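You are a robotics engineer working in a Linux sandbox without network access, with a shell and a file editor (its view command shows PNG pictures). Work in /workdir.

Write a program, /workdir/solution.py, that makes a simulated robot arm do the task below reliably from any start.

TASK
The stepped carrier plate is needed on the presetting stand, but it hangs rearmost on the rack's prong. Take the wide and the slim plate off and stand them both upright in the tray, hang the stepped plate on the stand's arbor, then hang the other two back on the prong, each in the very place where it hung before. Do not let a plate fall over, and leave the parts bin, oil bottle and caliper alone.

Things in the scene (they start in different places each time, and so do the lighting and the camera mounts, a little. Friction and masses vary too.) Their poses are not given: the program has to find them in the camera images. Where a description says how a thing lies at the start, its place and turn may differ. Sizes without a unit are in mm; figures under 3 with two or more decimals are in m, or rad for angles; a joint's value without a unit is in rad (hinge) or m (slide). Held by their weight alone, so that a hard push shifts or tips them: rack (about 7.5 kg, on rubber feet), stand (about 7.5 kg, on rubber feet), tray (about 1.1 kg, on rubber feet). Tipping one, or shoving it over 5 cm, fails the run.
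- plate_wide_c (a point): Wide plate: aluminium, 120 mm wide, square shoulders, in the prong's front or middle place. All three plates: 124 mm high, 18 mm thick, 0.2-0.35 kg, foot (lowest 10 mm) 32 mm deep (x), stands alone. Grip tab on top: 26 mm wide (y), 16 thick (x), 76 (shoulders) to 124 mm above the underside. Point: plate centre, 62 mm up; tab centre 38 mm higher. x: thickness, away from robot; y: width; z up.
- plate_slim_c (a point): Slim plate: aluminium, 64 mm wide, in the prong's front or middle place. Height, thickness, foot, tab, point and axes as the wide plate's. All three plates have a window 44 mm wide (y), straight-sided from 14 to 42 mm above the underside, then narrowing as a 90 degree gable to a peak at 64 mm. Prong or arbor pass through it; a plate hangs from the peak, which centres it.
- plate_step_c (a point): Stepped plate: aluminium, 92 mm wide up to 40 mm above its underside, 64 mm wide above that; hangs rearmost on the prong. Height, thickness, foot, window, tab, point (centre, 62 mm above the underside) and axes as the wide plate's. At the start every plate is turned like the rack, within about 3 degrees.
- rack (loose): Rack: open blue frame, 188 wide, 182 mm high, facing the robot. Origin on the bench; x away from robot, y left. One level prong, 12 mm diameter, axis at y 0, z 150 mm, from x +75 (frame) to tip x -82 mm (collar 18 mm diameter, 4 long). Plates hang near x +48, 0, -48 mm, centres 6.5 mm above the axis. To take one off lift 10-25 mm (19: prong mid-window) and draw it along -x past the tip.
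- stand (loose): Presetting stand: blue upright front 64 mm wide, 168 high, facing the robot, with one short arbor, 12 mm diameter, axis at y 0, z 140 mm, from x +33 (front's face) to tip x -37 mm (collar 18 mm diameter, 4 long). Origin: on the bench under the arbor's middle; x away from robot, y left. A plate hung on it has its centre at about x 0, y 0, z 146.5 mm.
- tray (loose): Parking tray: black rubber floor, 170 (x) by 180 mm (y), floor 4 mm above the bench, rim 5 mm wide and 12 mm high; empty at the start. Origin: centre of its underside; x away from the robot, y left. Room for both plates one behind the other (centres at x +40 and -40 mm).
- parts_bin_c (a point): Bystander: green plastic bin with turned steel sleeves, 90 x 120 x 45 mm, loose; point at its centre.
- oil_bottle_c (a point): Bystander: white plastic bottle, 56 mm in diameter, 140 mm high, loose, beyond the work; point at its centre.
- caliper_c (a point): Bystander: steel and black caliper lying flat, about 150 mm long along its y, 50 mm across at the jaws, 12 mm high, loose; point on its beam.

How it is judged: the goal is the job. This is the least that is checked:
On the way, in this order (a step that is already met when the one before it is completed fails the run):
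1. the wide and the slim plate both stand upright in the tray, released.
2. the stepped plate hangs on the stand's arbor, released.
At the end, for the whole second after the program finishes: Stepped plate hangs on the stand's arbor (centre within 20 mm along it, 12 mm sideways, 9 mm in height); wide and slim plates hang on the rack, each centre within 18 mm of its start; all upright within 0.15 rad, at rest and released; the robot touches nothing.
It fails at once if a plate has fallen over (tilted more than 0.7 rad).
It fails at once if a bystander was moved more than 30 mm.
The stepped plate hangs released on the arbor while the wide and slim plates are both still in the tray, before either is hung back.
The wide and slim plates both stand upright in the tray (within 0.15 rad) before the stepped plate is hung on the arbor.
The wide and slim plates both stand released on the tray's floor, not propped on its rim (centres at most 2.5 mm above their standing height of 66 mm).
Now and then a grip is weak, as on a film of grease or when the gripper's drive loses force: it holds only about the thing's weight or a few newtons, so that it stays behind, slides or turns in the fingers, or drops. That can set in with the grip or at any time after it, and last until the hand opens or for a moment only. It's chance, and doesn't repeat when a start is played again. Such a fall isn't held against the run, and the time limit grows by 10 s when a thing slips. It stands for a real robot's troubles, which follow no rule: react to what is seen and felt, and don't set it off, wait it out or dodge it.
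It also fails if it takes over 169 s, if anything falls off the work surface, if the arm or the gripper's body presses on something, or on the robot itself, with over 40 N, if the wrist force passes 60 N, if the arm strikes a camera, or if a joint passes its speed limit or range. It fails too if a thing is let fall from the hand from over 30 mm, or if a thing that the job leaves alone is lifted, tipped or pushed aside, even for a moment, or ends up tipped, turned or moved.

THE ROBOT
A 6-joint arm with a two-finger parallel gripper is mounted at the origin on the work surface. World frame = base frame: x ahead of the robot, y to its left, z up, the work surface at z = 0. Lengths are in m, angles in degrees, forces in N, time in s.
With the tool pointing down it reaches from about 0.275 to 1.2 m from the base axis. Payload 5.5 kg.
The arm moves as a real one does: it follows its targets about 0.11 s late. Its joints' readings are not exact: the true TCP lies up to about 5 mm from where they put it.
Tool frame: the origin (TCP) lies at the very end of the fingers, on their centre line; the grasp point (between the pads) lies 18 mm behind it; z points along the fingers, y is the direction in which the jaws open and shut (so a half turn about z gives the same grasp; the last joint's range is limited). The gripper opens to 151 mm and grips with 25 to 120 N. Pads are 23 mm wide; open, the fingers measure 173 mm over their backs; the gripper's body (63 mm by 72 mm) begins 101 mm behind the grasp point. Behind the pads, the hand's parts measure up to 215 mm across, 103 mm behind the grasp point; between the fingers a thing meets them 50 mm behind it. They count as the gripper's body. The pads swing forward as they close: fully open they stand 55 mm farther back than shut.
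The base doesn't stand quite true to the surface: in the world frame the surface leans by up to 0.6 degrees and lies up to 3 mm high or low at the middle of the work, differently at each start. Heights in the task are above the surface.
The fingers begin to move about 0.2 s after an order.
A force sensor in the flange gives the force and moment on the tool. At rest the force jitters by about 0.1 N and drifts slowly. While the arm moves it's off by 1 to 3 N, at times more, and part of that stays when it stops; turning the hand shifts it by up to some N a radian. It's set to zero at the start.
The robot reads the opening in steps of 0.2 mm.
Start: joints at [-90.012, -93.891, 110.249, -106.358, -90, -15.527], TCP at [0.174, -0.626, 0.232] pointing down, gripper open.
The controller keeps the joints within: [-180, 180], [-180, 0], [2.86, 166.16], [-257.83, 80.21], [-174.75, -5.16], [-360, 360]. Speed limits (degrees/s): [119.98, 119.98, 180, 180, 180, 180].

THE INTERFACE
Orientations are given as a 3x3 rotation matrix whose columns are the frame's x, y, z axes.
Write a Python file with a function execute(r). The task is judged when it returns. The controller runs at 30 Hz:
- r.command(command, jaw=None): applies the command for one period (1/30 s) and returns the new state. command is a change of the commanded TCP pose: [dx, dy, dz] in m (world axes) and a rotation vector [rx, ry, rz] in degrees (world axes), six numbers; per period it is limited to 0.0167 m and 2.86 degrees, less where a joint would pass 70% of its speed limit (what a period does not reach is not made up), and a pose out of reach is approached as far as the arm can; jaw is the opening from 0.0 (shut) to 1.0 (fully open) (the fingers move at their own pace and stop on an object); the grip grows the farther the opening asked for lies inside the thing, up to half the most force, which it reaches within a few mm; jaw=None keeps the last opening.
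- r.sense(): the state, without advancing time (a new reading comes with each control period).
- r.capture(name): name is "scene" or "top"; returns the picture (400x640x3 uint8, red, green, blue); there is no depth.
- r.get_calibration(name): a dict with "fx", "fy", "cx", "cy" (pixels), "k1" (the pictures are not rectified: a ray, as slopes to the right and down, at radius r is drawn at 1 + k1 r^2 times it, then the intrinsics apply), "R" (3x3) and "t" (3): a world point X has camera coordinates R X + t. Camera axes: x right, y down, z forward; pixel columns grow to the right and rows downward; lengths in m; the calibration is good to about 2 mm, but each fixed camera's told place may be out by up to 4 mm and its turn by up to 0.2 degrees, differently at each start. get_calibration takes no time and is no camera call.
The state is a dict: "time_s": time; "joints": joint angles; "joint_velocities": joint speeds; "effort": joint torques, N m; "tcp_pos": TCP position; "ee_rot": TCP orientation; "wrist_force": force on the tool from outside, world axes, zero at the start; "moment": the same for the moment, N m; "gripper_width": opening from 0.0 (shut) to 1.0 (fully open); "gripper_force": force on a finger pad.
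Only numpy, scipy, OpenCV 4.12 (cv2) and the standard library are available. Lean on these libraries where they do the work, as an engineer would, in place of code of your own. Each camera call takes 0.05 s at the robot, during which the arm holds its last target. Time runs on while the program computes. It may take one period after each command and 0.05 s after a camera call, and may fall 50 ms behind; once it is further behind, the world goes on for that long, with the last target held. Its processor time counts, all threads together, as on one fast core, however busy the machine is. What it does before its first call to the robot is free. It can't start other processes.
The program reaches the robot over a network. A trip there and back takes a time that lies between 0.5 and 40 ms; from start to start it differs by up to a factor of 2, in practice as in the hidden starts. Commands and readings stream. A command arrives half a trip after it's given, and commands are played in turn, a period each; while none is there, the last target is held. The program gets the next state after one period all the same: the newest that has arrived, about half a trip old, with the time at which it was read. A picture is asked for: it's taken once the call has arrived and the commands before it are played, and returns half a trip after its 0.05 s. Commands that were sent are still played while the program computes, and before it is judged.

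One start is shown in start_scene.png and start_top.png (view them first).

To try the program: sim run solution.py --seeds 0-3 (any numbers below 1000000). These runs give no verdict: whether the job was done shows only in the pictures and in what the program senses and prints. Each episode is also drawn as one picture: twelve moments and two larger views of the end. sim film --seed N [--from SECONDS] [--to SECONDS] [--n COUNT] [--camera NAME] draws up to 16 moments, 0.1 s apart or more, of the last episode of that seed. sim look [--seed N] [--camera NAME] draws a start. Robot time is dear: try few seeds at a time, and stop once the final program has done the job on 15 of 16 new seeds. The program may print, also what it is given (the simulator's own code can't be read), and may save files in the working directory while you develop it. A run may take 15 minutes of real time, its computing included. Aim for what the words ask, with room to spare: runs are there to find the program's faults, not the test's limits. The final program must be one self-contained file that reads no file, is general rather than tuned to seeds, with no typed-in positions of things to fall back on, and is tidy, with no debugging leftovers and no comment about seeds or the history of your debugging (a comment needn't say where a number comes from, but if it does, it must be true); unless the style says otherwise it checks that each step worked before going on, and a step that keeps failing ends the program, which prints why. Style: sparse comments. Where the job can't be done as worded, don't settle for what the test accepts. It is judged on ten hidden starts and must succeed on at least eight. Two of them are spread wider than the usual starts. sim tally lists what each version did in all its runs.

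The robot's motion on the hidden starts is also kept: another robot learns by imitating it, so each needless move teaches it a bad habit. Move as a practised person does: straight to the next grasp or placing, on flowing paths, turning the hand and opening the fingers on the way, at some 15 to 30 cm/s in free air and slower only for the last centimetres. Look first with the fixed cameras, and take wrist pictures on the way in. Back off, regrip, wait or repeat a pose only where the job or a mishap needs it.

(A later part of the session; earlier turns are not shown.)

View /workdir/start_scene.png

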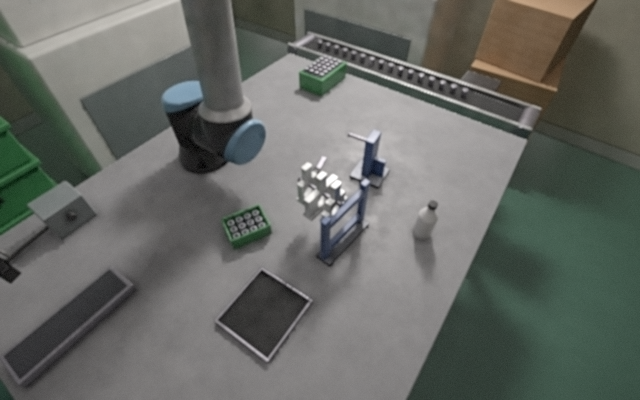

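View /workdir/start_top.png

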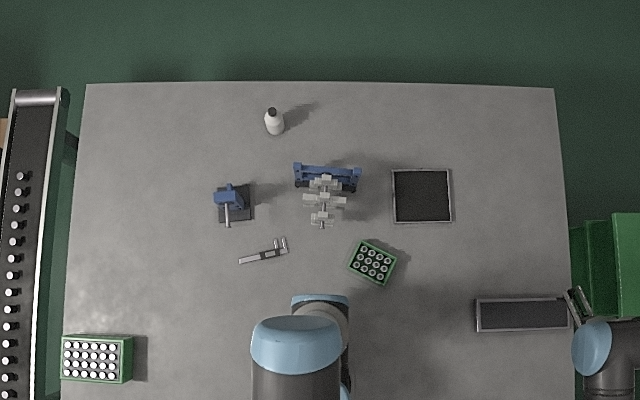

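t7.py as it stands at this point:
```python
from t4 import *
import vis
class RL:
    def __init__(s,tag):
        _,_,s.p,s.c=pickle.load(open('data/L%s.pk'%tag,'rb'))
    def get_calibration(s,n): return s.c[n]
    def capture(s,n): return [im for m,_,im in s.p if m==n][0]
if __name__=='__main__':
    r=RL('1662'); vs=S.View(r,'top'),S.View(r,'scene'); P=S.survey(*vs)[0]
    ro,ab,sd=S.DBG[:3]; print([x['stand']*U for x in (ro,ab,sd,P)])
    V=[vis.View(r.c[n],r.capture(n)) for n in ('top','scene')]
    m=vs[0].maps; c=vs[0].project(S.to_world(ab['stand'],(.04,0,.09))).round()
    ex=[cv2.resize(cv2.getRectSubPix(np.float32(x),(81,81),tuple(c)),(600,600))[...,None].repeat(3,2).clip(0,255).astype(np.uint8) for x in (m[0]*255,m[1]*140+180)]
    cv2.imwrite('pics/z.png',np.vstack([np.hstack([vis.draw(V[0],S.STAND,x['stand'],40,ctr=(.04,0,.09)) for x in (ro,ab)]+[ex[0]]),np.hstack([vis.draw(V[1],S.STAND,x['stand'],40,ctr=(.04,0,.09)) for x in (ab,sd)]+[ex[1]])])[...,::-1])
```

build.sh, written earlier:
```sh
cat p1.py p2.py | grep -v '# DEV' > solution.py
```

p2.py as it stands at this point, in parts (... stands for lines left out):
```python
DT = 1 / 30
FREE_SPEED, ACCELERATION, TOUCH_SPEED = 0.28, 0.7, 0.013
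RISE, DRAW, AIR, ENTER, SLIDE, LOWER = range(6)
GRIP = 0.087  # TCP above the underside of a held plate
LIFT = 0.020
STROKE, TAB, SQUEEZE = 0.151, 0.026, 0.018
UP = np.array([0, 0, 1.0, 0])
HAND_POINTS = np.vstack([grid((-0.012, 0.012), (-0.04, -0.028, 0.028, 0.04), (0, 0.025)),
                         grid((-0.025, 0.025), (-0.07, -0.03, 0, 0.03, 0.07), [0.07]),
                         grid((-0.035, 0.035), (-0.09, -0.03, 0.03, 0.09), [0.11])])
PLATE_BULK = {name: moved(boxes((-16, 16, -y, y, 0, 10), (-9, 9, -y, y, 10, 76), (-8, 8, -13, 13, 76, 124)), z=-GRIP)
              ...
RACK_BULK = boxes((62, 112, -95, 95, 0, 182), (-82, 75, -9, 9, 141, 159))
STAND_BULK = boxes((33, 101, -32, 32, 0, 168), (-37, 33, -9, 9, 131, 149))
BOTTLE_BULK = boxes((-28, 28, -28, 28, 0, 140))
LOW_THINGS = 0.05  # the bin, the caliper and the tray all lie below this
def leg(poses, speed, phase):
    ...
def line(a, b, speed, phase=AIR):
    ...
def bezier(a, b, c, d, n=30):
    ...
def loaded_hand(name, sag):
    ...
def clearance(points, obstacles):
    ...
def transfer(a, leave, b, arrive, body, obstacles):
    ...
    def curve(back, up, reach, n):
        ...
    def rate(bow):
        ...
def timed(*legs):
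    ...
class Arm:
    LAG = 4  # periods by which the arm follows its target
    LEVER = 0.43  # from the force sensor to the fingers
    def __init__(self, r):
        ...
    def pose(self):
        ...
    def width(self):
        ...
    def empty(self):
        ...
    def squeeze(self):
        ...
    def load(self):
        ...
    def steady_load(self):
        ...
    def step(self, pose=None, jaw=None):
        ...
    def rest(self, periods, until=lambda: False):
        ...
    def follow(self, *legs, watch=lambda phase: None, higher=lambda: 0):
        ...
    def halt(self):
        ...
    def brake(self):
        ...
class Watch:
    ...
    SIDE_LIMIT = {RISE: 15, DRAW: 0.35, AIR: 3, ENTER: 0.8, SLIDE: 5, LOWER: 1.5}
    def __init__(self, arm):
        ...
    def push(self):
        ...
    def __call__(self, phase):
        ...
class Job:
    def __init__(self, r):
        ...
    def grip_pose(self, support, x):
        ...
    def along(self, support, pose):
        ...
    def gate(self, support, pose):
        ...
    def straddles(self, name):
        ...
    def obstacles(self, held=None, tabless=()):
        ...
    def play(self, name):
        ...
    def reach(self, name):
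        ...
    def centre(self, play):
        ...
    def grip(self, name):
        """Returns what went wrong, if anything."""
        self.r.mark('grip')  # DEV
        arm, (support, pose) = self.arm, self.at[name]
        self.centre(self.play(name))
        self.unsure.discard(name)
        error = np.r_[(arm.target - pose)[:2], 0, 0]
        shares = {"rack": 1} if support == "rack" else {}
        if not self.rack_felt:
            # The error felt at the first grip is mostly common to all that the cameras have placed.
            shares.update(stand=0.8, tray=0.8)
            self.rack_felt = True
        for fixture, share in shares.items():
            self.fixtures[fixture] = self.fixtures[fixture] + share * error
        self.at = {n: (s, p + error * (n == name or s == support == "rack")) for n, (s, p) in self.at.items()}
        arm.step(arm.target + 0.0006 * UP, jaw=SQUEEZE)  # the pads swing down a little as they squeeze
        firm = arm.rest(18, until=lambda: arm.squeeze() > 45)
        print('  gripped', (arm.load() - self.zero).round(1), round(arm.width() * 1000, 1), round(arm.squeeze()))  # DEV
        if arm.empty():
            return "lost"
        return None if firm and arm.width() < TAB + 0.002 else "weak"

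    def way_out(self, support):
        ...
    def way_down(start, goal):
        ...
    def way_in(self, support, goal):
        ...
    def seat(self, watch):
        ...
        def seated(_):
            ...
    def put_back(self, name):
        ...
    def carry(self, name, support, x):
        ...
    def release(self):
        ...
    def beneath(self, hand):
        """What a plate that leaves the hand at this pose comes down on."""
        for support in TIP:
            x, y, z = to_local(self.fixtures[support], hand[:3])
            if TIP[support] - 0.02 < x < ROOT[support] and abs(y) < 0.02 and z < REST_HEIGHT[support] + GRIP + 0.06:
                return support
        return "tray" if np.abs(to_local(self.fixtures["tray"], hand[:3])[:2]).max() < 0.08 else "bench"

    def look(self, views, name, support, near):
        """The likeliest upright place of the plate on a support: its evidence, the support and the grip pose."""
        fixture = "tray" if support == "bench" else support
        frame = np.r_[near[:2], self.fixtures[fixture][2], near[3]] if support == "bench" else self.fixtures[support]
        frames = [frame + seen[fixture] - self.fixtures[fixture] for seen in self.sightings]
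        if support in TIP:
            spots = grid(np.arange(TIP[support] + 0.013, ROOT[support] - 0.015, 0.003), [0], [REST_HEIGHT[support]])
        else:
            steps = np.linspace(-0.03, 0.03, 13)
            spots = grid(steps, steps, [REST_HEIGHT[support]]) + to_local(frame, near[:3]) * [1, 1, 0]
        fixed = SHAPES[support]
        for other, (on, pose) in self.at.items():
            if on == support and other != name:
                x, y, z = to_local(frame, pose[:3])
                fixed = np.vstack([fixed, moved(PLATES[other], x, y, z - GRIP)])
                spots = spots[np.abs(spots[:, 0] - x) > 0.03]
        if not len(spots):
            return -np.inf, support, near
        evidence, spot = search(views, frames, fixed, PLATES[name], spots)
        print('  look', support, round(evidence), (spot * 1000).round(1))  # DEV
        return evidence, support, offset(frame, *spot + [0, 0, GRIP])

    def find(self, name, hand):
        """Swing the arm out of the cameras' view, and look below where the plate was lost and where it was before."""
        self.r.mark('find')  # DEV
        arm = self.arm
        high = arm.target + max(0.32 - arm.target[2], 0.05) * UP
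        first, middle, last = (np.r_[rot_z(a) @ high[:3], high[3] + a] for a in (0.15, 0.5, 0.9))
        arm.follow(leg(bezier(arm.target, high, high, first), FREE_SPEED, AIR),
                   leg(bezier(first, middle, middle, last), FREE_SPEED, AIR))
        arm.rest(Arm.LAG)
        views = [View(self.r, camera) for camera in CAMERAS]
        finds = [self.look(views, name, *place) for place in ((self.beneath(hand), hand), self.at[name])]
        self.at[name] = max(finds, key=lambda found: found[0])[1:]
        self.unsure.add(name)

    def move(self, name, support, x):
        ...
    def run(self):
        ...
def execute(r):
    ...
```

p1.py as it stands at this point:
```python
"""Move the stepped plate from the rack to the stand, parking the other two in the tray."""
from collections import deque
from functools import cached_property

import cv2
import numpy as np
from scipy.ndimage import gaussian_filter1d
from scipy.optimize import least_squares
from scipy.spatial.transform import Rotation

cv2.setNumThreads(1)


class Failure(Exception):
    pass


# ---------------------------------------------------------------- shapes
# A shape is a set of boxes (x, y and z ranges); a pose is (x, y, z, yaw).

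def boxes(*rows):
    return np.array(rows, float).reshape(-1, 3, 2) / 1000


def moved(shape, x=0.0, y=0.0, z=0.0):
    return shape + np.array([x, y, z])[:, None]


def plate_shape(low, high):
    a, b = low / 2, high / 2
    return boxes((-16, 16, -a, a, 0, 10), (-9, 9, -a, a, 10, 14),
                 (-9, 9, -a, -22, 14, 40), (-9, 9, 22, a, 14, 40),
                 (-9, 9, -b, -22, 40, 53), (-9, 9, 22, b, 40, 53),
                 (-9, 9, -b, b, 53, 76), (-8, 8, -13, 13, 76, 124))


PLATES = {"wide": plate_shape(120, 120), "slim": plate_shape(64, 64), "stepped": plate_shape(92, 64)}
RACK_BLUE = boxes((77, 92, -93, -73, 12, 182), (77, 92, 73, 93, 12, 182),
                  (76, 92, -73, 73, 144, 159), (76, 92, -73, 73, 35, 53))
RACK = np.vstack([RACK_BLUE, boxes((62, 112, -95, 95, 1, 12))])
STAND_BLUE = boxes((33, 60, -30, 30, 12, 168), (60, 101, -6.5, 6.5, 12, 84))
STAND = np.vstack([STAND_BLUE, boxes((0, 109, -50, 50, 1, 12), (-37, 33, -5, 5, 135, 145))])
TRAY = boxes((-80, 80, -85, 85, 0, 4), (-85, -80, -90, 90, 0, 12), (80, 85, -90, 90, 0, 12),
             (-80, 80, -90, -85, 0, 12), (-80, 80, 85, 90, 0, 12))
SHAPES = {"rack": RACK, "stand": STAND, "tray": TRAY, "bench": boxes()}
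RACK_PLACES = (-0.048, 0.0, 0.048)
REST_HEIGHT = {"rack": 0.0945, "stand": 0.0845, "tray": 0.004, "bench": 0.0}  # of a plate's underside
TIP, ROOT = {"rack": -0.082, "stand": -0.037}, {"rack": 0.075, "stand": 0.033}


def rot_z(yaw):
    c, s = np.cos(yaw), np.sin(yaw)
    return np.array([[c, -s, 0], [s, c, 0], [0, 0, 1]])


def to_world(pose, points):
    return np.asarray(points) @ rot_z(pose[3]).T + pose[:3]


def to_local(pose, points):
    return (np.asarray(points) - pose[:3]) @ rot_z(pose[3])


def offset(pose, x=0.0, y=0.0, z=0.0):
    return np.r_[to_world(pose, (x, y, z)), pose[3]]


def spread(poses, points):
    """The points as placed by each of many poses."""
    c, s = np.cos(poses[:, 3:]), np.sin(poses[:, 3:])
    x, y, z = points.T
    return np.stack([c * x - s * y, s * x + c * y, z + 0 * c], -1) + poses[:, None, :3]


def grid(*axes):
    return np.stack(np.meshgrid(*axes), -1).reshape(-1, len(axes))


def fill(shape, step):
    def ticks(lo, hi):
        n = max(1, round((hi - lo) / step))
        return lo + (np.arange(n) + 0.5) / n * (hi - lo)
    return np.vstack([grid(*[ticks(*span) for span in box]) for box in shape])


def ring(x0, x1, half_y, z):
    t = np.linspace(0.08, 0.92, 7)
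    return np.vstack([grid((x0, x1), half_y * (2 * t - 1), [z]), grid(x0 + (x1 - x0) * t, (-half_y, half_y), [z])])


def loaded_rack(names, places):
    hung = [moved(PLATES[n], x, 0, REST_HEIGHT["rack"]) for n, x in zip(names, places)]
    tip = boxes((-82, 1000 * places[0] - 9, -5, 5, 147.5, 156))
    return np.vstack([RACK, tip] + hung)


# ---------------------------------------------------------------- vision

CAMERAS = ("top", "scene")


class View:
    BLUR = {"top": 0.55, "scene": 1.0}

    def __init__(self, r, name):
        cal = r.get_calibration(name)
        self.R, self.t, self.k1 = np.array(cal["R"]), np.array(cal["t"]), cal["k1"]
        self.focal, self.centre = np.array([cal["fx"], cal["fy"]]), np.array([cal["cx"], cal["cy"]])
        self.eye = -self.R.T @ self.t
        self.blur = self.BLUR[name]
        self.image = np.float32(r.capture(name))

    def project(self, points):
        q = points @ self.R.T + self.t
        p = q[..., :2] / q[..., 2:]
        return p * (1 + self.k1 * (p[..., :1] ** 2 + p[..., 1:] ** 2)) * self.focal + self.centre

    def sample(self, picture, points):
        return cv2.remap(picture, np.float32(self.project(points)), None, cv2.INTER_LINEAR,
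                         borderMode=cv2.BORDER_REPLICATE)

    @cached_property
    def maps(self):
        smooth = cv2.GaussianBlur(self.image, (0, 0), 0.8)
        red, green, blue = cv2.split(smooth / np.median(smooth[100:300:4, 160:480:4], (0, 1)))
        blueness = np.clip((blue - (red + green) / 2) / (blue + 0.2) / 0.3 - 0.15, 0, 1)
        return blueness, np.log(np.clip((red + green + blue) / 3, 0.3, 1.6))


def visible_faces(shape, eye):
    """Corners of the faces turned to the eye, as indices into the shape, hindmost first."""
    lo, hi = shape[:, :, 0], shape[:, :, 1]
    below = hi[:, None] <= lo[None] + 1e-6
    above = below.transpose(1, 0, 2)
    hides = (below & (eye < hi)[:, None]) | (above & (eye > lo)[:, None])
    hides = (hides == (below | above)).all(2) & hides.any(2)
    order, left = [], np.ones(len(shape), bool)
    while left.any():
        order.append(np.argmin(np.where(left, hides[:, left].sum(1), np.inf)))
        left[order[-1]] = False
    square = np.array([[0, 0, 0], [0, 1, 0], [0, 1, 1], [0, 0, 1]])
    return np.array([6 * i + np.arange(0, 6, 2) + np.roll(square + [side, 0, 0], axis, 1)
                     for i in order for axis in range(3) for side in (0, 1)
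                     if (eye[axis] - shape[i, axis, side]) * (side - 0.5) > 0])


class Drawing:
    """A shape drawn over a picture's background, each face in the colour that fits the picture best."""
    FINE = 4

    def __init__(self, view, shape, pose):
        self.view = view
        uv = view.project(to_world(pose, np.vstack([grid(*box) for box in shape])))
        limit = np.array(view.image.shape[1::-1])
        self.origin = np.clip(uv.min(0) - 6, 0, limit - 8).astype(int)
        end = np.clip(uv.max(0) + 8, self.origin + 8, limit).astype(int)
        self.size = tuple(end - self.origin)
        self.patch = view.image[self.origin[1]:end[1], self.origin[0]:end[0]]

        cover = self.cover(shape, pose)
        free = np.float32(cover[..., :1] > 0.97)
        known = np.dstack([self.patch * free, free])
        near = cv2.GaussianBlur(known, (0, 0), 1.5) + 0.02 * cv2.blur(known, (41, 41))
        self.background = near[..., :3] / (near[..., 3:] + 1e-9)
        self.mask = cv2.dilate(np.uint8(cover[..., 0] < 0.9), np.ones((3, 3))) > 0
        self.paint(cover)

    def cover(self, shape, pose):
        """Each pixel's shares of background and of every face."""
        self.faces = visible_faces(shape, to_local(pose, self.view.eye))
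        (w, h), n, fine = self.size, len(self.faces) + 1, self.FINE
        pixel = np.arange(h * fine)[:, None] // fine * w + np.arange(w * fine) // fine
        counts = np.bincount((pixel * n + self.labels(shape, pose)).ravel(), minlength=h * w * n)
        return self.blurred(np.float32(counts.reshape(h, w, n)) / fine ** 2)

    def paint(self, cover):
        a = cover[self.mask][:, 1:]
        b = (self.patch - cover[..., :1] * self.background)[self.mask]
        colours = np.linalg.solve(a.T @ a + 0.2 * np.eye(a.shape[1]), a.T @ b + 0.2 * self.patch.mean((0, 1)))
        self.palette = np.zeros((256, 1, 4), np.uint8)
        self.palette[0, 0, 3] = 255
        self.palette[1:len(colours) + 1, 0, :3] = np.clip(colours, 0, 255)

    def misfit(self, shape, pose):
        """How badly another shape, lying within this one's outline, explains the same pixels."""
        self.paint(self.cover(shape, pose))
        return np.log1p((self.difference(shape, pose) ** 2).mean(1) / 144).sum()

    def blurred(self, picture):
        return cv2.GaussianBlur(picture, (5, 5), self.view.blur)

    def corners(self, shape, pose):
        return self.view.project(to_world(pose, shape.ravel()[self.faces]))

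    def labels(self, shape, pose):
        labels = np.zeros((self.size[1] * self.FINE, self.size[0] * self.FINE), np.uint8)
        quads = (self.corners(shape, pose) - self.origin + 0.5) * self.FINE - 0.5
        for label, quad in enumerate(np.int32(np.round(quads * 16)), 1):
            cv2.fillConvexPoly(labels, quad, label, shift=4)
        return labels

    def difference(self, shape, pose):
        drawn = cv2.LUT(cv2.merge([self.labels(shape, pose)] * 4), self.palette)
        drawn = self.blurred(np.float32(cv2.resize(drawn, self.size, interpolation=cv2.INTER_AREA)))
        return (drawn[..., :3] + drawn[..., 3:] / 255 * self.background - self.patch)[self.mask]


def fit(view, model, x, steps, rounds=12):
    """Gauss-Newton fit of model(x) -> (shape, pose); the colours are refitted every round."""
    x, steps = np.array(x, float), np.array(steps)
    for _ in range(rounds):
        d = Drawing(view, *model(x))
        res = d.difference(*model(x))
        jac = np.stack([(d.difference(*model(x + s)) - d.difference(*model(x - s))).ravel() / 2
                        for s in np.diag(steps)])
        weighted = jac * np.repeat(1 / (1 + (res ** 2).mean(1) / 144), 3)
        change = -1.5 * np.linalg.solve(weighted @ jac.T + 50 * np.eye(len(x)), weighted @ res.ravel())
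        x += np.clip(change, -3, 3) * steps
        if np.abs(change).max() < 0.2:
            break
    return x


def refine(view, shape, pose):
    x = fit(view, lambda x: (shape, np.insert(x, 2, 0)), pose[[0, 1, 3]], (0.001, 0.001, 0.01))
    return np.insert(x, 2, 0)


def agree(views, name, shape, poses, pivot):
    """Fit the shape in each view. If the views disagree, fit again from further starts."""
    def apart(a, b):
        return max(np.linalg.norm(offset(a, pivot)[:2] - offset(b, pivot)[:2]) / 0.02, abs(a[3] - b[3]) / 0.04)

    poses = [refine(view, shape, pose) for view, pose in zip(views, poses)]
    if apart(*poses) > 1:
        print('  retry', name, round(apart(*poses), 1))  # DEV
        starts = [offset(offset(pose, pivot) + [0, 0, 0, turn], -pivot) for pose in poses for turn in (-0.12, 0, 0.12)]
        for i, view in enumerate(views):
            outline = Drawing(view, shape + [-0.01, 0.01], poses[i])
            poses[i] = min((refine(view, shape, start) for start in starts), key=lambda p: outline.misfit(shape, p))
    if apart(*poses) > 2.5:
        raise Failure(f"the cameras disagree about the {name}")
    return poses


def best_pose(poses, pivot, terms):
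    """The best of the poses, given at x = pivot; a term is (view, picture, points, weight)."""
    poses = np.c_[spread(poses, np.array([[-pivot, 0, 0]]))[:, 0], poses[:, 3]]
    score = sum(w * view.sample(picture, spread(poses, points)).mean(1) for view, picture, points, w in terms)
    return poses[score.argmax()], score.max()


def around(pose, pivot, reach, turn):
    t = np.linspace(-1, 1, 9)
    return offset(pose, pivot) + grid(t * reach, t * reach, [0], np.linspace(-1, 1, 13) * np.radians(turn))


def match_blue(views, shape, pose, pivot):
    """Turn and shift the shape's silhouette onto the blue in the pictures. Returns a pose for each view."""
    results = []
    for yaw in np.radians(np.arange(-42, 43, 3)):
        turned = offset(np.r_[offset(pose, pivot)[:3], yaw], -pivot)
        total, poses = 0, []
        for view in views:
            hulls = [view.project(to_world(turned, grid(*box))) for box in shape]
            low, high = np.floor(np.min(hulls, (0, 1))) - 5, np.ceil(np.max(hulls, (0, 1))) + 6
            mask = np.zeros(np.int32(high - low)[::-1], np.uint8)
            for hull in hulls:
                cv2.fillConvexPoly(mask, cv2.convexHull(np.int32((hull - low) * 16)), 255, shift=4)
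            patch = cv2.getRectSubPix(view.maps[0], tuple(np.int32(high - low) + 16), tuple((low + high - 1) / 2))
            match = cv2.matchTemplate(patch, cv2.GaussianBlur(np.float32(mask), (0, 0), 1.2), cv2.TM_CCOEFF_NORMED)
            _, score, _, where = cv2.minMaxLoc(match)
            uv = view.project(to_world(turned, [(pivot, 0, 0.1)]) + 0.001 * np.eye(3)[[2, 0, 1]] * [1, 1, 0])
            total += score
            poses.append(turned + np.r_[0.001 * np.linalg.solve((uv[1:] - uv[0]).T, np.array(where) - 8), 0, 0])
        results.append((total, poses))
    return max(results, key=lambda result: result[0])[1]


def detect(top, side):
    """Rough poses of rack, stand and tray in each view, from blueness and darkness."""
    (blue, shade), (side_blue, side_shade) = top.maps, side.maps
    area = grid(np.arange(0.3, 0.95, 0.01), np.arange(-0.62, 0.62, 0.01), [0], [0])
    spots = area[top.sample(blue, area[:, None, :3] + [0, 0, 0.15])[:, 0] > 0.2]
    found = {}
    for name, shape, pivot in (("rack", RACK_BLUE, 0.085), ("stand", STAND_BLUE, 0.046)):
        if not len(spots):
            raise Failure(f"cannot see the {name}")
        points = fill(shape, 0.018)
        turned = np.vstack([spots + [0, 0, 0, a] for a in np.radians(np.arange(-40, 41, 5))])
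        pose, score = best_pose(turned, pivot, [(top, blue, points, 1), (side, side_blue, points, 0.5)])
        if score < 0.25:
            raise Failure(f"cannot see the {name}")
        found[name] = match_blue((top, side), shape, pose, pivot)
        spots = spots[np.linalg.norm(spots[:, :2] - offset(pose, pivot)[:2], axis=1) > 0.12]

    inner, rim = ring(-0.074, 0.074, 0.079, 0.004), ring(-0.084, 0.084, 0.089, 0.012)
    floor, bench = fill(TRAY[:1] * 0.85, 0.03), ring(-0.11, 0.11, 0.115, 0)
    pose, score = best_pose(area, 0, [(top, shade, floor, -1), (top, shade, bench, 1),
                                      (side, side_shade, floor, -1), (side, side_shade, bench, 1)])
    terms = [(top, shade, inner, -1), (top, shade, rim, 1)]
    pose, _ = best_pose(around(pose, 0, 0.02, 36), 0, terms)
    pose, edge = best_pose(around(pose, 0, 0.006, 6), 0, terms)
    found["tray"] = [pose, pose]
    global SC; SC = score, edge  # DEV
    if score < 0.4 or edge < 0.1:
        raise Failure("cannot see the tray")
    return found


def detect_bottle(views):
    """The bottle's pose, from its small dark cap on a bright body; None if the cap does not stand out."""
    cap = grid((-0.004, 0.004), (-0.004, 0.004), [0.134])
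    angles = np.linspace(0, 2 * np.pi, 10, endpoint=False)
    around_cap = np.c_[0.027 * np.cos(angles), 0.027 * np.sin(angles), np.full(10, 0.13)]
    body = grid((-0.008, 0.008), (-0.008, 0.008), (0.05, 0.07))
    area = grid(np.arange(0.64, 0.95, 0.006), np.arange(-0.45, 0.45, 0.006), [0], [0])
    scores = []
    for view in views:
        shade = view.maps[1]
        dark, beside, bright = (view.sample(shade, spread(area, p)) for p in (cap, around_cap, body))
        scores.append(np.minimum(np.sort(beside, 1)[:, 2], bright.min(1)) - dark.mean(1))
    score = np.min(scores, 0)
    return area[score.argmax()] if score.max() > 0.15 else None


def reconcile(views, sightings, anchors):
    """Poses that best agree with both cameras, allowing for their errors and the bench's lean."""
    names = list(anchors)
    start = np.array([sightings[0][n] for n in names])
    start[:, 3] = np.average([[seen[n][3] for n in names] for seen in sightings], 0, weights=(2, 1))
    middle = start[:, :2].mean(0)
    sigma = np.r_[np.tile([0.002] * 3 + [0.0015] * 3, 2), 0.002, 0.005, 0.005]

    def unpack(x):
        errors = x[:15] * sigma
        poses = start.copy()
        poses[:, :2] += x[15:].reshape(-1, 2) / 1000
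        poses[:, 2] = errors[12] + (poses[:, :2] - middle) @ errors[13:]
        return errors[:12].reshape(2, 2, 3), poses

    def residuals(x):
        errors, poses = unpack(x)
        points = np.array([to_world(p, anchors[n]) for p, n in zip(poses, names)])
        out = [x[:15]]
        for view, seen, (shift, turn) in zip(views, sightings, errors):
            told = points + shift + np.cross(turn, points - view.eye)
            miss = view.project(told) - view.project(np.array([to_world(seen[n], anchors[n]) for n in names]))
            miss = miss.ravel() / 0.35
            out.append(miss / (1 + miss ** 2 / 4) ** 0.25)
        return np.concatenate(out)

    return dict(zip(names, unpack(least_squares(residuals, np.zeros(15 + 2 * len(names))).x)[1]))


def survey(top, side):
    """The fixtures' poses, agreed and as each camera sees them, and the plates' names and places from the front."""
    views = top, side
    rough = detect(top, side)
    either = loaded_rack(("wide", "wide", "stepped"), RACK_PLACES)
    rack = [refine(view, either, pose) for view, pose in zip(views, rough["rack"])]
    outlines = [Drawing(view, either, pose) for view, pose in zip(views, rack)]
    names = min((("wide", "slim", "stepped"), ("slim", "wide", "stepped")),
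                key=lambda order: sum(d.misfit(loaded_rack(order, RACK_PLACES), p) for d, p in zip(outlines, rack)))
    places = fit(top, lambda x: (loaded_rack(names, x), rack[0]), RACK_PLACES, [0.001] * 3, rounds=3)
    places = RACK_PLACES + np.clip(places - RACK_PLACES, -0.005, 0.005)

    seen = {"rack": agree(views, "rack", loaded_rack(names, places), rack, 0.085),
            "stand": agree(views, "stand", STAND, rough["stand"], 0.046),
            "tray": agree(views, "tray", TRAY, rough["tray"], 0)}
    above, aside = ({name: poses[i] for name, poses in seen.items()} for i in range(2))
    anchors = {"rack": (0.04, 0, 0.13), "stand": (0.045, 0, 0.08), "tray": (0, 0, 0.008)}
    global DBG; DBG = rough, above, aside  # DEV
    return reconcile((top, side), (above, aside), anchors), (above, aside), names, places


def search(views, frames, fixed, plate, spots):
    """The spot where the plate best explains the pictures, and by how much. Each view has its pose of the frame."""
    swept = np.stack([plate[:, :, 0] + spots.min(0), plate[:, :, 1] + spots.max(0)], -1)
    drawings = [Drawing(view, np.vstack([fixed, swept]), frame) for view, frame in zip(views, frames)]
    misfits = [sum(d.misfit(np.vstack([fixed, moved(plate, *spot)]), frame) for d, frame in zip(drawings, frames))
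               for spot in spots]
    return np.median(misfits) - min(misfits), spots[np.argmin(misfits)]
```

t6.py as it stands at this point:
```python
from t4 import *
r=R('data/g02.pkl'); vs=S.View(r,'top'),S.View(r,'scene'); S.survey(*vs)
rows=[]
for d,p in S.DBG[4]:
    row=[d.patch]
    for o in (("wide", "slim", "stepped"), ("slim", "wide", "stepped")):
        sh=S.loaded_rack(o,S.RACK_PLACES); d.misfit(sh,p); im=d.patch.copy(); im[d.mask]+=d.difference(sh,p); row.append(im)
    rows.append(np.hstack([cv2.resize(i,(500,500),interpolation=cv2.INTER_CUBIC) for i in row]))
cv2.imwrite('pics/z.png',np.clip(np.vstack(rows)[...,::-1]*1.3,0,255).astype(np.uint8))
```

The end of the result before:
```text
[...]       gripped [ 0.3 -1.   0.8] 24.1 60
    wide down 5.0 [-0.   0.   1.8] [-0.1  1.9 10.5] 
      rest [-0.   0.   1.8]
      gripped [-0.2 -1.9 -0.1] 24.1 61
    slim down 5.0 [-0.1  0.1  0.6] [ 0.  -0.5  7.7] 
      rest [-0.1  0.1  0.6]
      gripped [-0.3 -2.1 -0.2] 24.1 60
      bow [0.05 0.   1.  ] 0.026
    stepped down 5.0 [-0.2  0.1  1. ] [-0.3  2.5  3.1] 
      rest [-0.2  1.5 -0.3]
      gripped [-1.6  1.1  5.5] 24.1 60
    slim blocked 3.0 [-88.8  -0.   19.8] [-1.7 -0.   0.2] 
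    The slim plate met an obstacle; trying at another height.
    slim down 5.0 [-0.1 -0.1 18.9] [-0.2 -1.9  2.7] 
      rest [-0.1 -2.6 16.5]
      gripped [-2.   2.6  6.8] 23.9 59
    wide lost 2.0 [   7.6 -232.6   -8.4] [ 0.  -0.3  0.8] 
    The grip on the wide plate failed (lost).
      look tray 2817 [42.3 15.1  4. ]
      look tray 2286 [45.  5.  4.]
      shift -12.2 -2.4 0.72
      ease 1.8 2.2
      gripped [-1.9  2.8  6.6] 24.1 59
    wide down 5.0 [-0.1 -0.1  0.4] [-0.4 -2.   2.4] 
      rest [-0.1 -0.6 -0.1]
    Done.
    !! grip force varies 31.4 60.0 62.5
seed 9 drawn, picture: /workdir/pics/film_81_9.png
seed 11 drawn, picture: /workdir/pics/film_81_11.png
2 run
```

```bash
cd /workdir; python3 - <<'E'
s=open('p2.py').read()
s=s.replace("def look(self, views, name, support, near):","def look(self, views, name, support, poses):")
s=s.replace('''"""The likeliest upright place of the plate on a support: its evidence, the support and the grip pose."""
        fixture = "tray" if support == "bench" else support
        frame = np.r_[near[:2], self.fixtures[fixture][2], near[3]] if support == "bench" else self.fixtures[support]
''','''"""The likeliest place of the upright plate on a support, near the poses: evidence, support and grip pose."""
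        fixture = "tray" if support == "bench" else support
        frame = self.fixtures[fixture]
        if support == "bench":
            frame = np.r_[poses[0][:2], frame[2], poses[0][3]]
''')
s=s.replace('''            spots = grid(steps, steps, [REST_HEIGHT[support]]) + to_local(frame, near[:3]) * [1, 1, 0]
''','''            window = grid(steps, steps, [REST_HEIGHT[support]])
            spots = np.vstack([window + to_local(frame, pose[:3]) * [1, 1, 0] for pose in poses])
''').replace("return -np.inf, support, near","return -np.inf, support, poses[0]")
s=s.replace('''        finds = [self.look(views, name, *place) for place in ((self.beneath(hand), hand), self.at[name])]
''','''        places = (self.beneath(hand), hand), self.at[name]
        finds = [self.look(views, name, support, [pose for on, pose in places if on == support])
                 for support in dict(places)]
''').replace("stand=0.8, tray=0.8","stand=0.9, tray=0.9")
open('p2.py','w').write(s)
s=open('p1.py').read()
s=s.replace("uv = view.project(to_world(turned, [(pivot, 0, 0.1)]) + 0.001 * np.eye(3)[[2, 0, 1]] * [1, 1, 0])","uv = view.project(to_world(turned, (pivot, 0, 0.1)) + np.array([[0, 0, 0], [0.001, 0, 0], [0, 0.001, 0]]))")
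s=s.replace('''    def maps(self):
''','''    def maps(self):
        """Blueness and log brightness, both relative to the bench."""
''')
open('p1.py','w').write(s)
E
sh build.sh; cat p1.py p2.py > full.py; cat > t10.py <<'E'
import full as S, numpy as np, pickle, cv2, io, contextlib
from t7 import RL
rows=[]
for tag in ('0055','f126','3ad4','f2d1','7c63','1662','3640','c3e9'):
    r=RL(tag); vs=[S.View(r,n) for n in S.CAMERAS]
    with contextlib.redirect_stdout(io.StringIO()): P,seen,names,pl=S.survey(*vs)
    r.capture=lambda n:[im for m,_,im in r.p if m==n][-1]; e=S.View(r,'scene'); pose=seen[1]['rack']
    f=lambda v:S.fit(v,lambda x:(S.loaded_rack(names[:2],x),pose),pl[:2],[.001]*2,20)
    st=S.fit(e,lambda x:(np.vstack([S.STAND[:3],S.moved(S.PLATES['stepped'],x[0],0,.0845)]),seen[1]['stand']),[0],[.001],20)
    print(tag,'end - start along prong, mm',((f(e)-f(vs[1]))*1000).round(1),'on arbor',(st*1000).round(1))
    cr=lambda v,p:cv2.resize(cv2.getRectSubPix(v.image,(90,90),tuple(v.project(S.to_world(p,(0.01,0,.14))))),(280,280),interpolation=cv2.INTER_CUBIC)
    rows.append(np.hstack([cr(vs[1],pose),cr(e,pose),cr(e,seen[1]['stand'])]))
cv2.imwrite('pics/z.png',np.clip(np.hstack([np.vstack(rows[:4]),np.vstack(rows[4:])])[...,::-1]*1.2,0,255).astype(np.uint8))
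E
python3 t10.py; (cat p1.py p2.py; sed "s/^FAULTS={}/FAULTS={'7c63':[(4,0,20)]}/" wrap.py) > dev.py; sim run dev.py --seeds 11 | tail -14
```

View /workdir/pics/z.png

```text
0055 end - start along prong, mm [-1.   0.2] on arbor [-0.9]
f126 end - start along prong, mm [-0.4 -0.9] on arbor [-0.3]
3ad4 end - start along prong, mm [0.4 0.5] on arbor [-1.9]
f2d1 end - start along prong, mm [-1.9 -2.6] on arbor [3.8]
7c63 end - start along prong, mm [-1.7 -0.8] on arbor [-1.3]
1662 end - start along prong, mm [-1.9 -0.3] on arbor [2.9]
3640 end - start along prong, mm [2.4 2.1] on arbor [4.3]
c3e9 end - start along prong, mm [-0.5  0.4] on arbor [0.7]
    slim down 5.0 [-0.2 -0.   2.6] [-0.2 -1.6  2.5] 
      rest [-0.1 -1.1  1.6]
      gripped [-1.9  2.6  6.9] 23.9 59
    wide lost 2.0 [   7.6 -232.6   -8.4] [ 0.  -0.3  0.9] 
    The grip on the wide plate failed (lost).
      look tray 2758 [45.  5.  4.]
      ease -2.0 -1.2
      gripped [-1.1  5.7 13.6] 24.6 45
      bow [0.025 0.    1.   ] 0.026
    wide down 5.0 [-0.1 -0.1  0.2] [-0.3 -2.   2.8] 
      rest [-0.1 -0.7 -0.3]
    Done.
seed 11 drawn, picture: /workdir/pics/film_82_11.png
1 run
```

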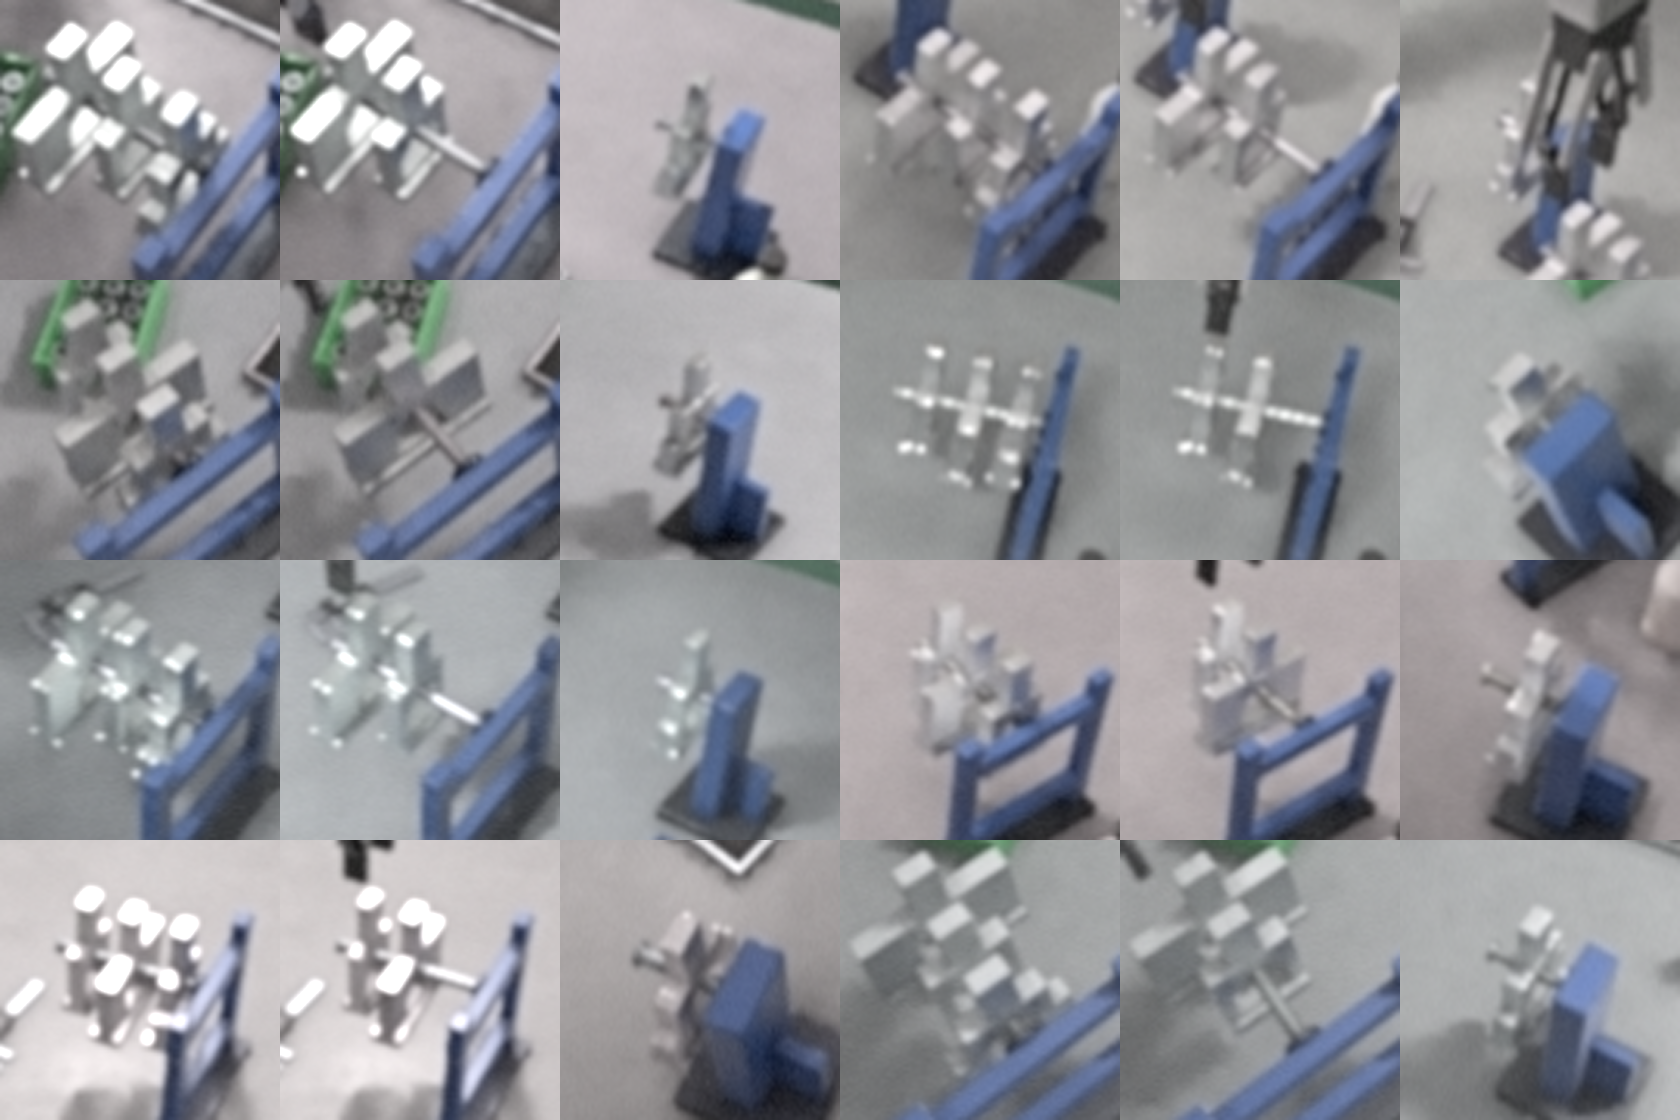

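```bash
cd /workdir; grep -nE "DEV|mark|global|seed" solution.py; python3 -m pyflakes solution.py 2>/dev/null; sim run solution.py --seeds 2000-2007
```

```text
seed 2000: ran (47.98 s, 0.77 s of it while the program computed)
  peaks (forces smoothed over 0.04 s; joint_speed as a share of its limit): {'wrist_N': 18.6, 'joint_speed': 0.32}
  printed:
    Done.
seed 2001: ran (49.3 s, 0.55 s of it while the program computed)
  peaks (forces smoothed over 0.04 s; joint_speed as a share of its limit): {'wrist_N': 14.9, 'joint_speed': 0.3}
  printed:
    Done.
seed 2002: ran (48.5 s, 0.61 s of it while the program computed)
  peaks (forces smoothed over 0.04 s; joint_speed as a share of its limit): {'wrist_N': 16.82, 'joint_speed': 0.33}
  printed:
    Done.
seed 2003: ran (49.3 s, 1.43 s of it while the program computed)
  peaks (forces smoothed over 0.04 s; joint_speed as a share of its limit): {'wrist_N': 15.56, 'joint_speed': 0.33}
  printed:
    Done.
seed 2004: ran (44.88 s, 0.57 s of it while the program computed)
  peaks (forces smoothed over 0.04 s; joint_speed as a share of its limit): {'wrist_N': 20.94, 'joint_speed': 0.36}
  printed:
    Done.
seed 2005: ran (45.23 s, 0.53 s of it while the program computed)
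  peaks (forces smoothed over 0.04 s; joint_speed as a share of its limit): {'wrist_N': 12.79, 'joint_speed': 0.31}
  printed:
    Done.
seed 2006: ran (53.62 s, 1.04 s of it while the program computed)
  peaks (forces smoothed over 0.04 s; joint_speed as a share of its limit): {'wrist_N': 19.95, 'joint_speed': 0.3}
  printed:
    The grip on the stepped plate failed (slipping).
    Done.
seed 2007: ran (45.28 s, 0.68 s of it while the program computed)
  peaks (forces smoothed over 0.04 s; joint_speed as a share of its limit): {'wrist_N': 14.02, 'joint_speed': 0.34}
  printed:
    Done.
seed 2000 drawn, picture: /workdir/pics/film_90_2000.png
seed 2001 drawn, picture: /workdir/pics/film_90_2001.png
seed 2002 drawn, picture: /workdir/pics/film_90_2002.png
seed 2003 drawn, picture: /workdir/pics/film_90_2003.png
seed 2004 drawn, picture: /workdir/pics/film_90_2004.png
seed 2005 drawn, picture: /workdir/pics/film_90_2005.png
seed 2006 drawn, picture: /workdir/pics/film_90_2006.png
seed 2007 drawn, picture: /workdir/pics/film_90_2007.png
8 run
```

```bash
cd /workdir; sim run solution.py --seeds 2008-2015 | grep -v drawn; sim tally | tail -8; python3 - <<'E'
import cv2,glob,numpy as np
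fs=[sorted(glob.glob('pics/film_*_%d.png'%s))[-1] for s in range(2000,2016)]
for h in (0,1):
    ims=[cv2.resize(cv2.imread(f)[675+90:675+450,600+150:600+560],None,fx=1.2,fy=1.2,interpolation=cv2.INTER_CUBIC) for f in fs[8*h:8*h+8]]
    cv2.imwrite('pics/end%d.png'%h,np.vstack([np.hstack(ims[:4]),np.hstack(ims[4:])]))
E
```

View /workdir/pics/end0.png

View /workdir/pics/end1.png

```text
seed 2008: ran (51.79 s, 0.65 s of it while the program computed)
  peaks (forces smoothed over 0.04 s; joint_speed as a share of its limit): {'wrist_N': 19.72, 'joint_speed': 0.33}
  printed:
    Done.
seed 2009: ran (47.31 s, 0.57 s of it while the program computed)
  peaks (forces smoothed over 0.04 s; joint_speed as a share of its limit): {'wrist_N': 18.24, 'joint_speed': 0.32}
  printed:
    Done.
seed 2010: ran (49.74 s, 0.6 s of it while the program computed)
  peaks (forces smoothed over 0.04 s; joint_speed as a share of its limit): {'wrist_N': 11.92, 'joint_speed': 0.29}
  printed:
    Done.
seed 2011: ran (56.07 s, 0.67 s of it while the program computed)
  peaks (forces smoothed over 0.04 s; joint_speed as a share of its limit): {'wrist_N': 14.48, 'joint_speed': 0.42}
  printed:
    Done.
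seed 2012: ran (53.44 s, 0.55 s of it while the program computed)
  peaks (forces smoothed over 0.04 s; joint_speed as a share of its limit): {'wrist_N': 17.99, 'joint_speed': 0.37}
  printed:
    Done.
seed 2013: ran (49.61 s, 0.7 s of it while the program computed)
  peaks (forces smoothed over 0.04 s; joint_speed as a share of its limit): {'wrist_N': 13.34, 'joint_speed': 0.39}
  printed:
    Done.
seed 2014: ran (57.28 s, 0.57 s of it while the program computed)
  peaks (forces smoothed over 0.04 s; joint_speed as a share of its limit): {'wrist_N': 22.27, 'joint_speed': 0.35}
  printed:
    The grip on the stepped plate failed (slipping).
    The grip on the stepped plate failed (slipping).
    Done.
seed 2015: ran (51.99 s, 0.62 s of it while the program computed)
  peaks (forces smoothed over 0.04 s; joint_speed as a share of its limit): {'wrist_N': 25.67, 'joint_speed': 0.35}
  printed:
    Done.
8 run
version 6, dev.py: 4 runs, on seeds 4,7-9; peak wrist force 22 N, highest fall 0 mm, largest shift of a thing to be left alone 1 mm
version 7, dev.py: 4 runs, on seeds 7,10-12; peak wrist force 22 N, highest fall 0 mm, largest shift of a thing to be left alone 332 mm
version 8, grab.py: 40 runs, on seeds 100-139; peak wrist force 0 N, highest fall 0 mm, largest shift of a thing to be left alone 0 mm
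version 9, dev.py: 4 runs, on seeds 12,103,105,110; peak wrist force 20 N, highest fall 0 mm, largest shift of a thing to be left alone 1 mm
version 10, dev.py: 3 runs, on seeds 1,3,8; peak wrist force 37 N, highest fall 1 mm, largest shift of a thing to be left alone 2 mm
version 11, dev.py: 2 runs, on seeds 9,11; peak wrist force 18 N, highest fall 0 mm, largest shift of a thing to be left alone 2 mm
version 12, dev.py: 1 runs, on seeds 11; peak wrist force 18 N, highest fall 0 mm, largest shift of a thing to be left alone 5 mm
version 13, solution.py as it stands: 16 runs, on seeds 2000-2015; peak wrist force 26 N, highest fall 0 mm, largest shift of a thing to be left alone 1 mm
```

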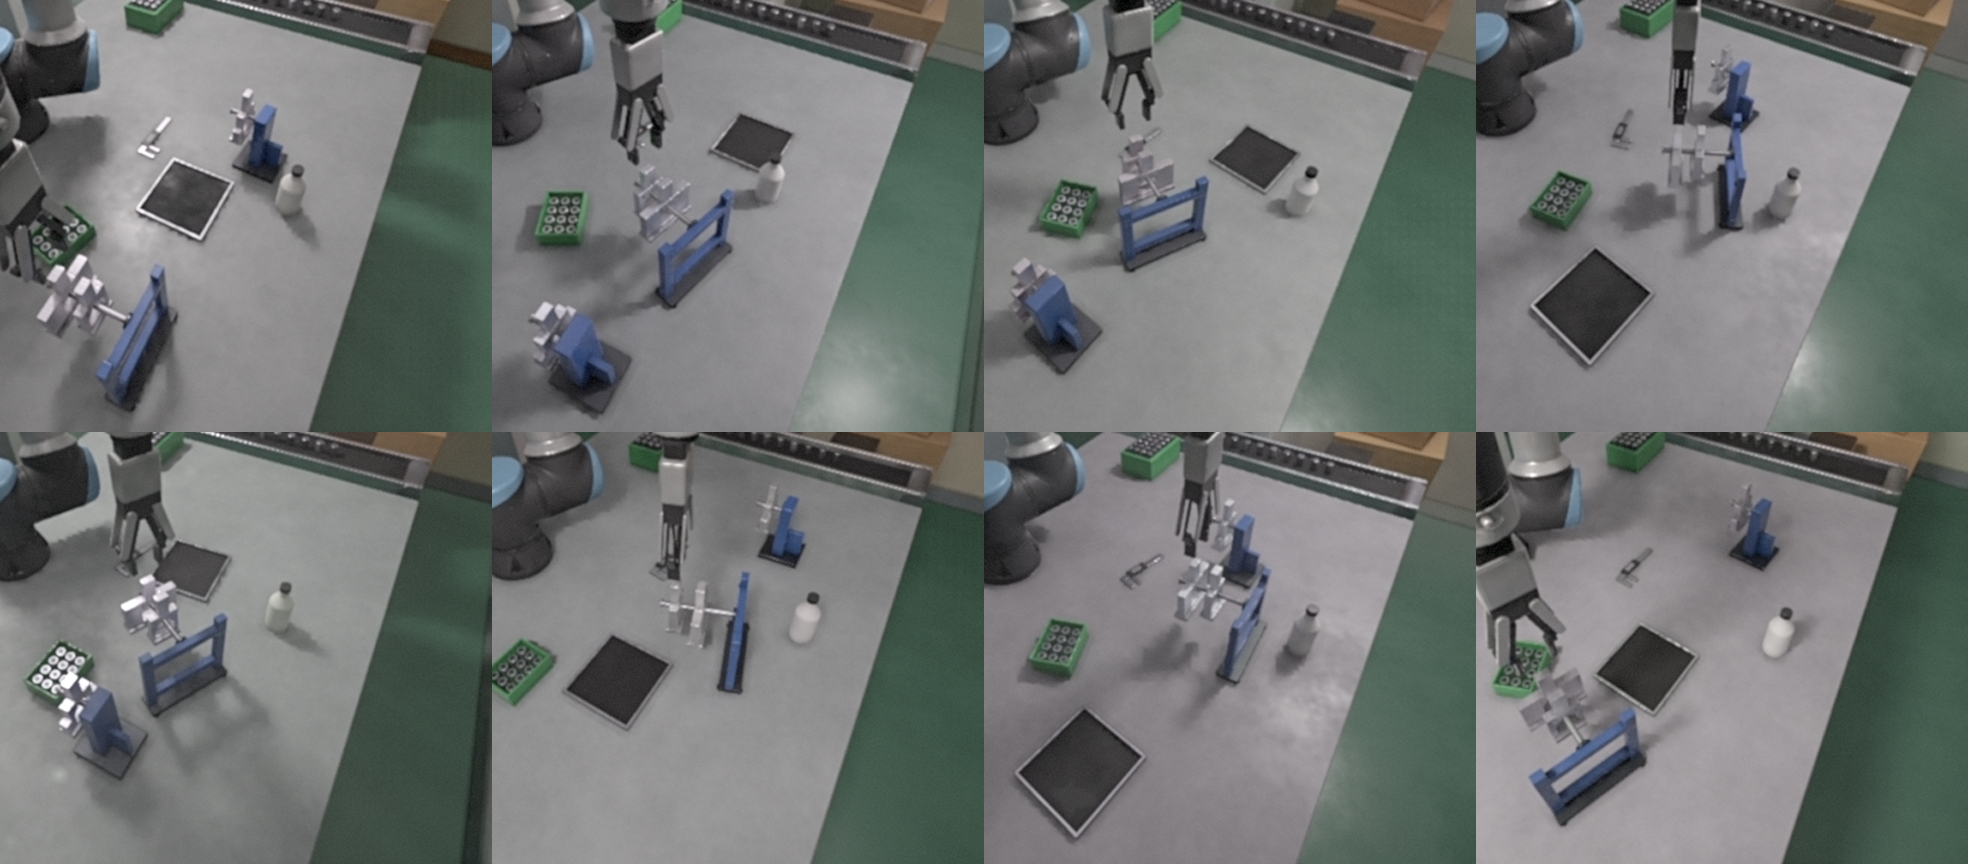

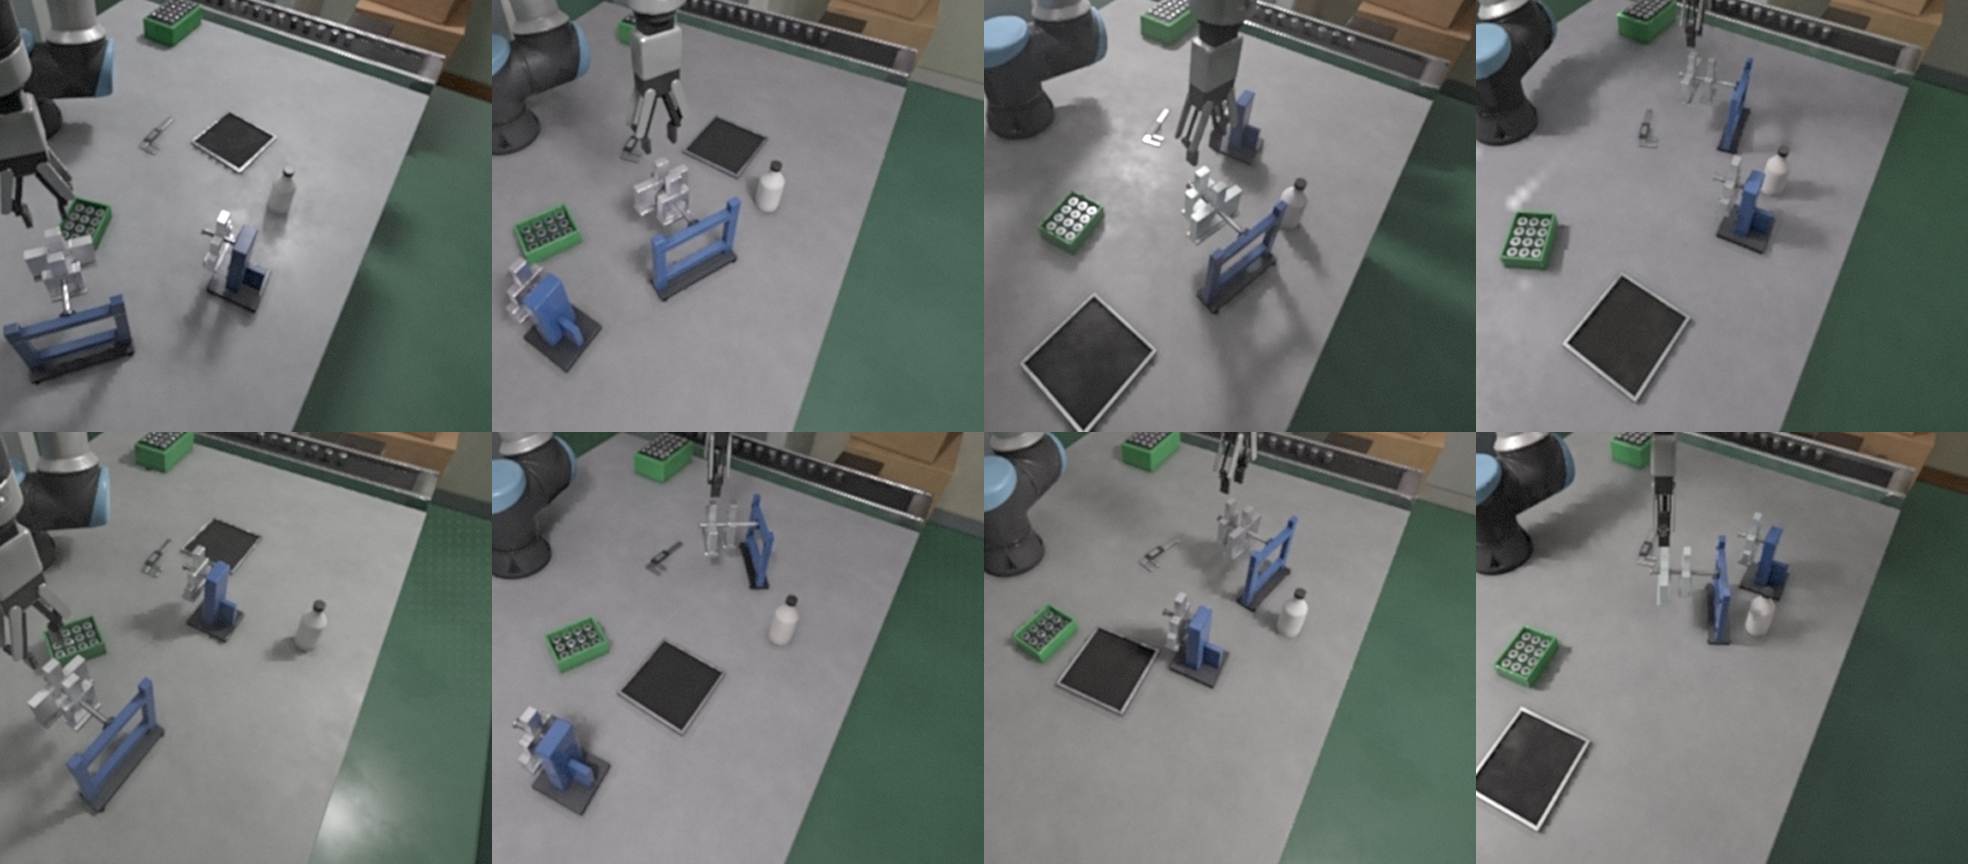

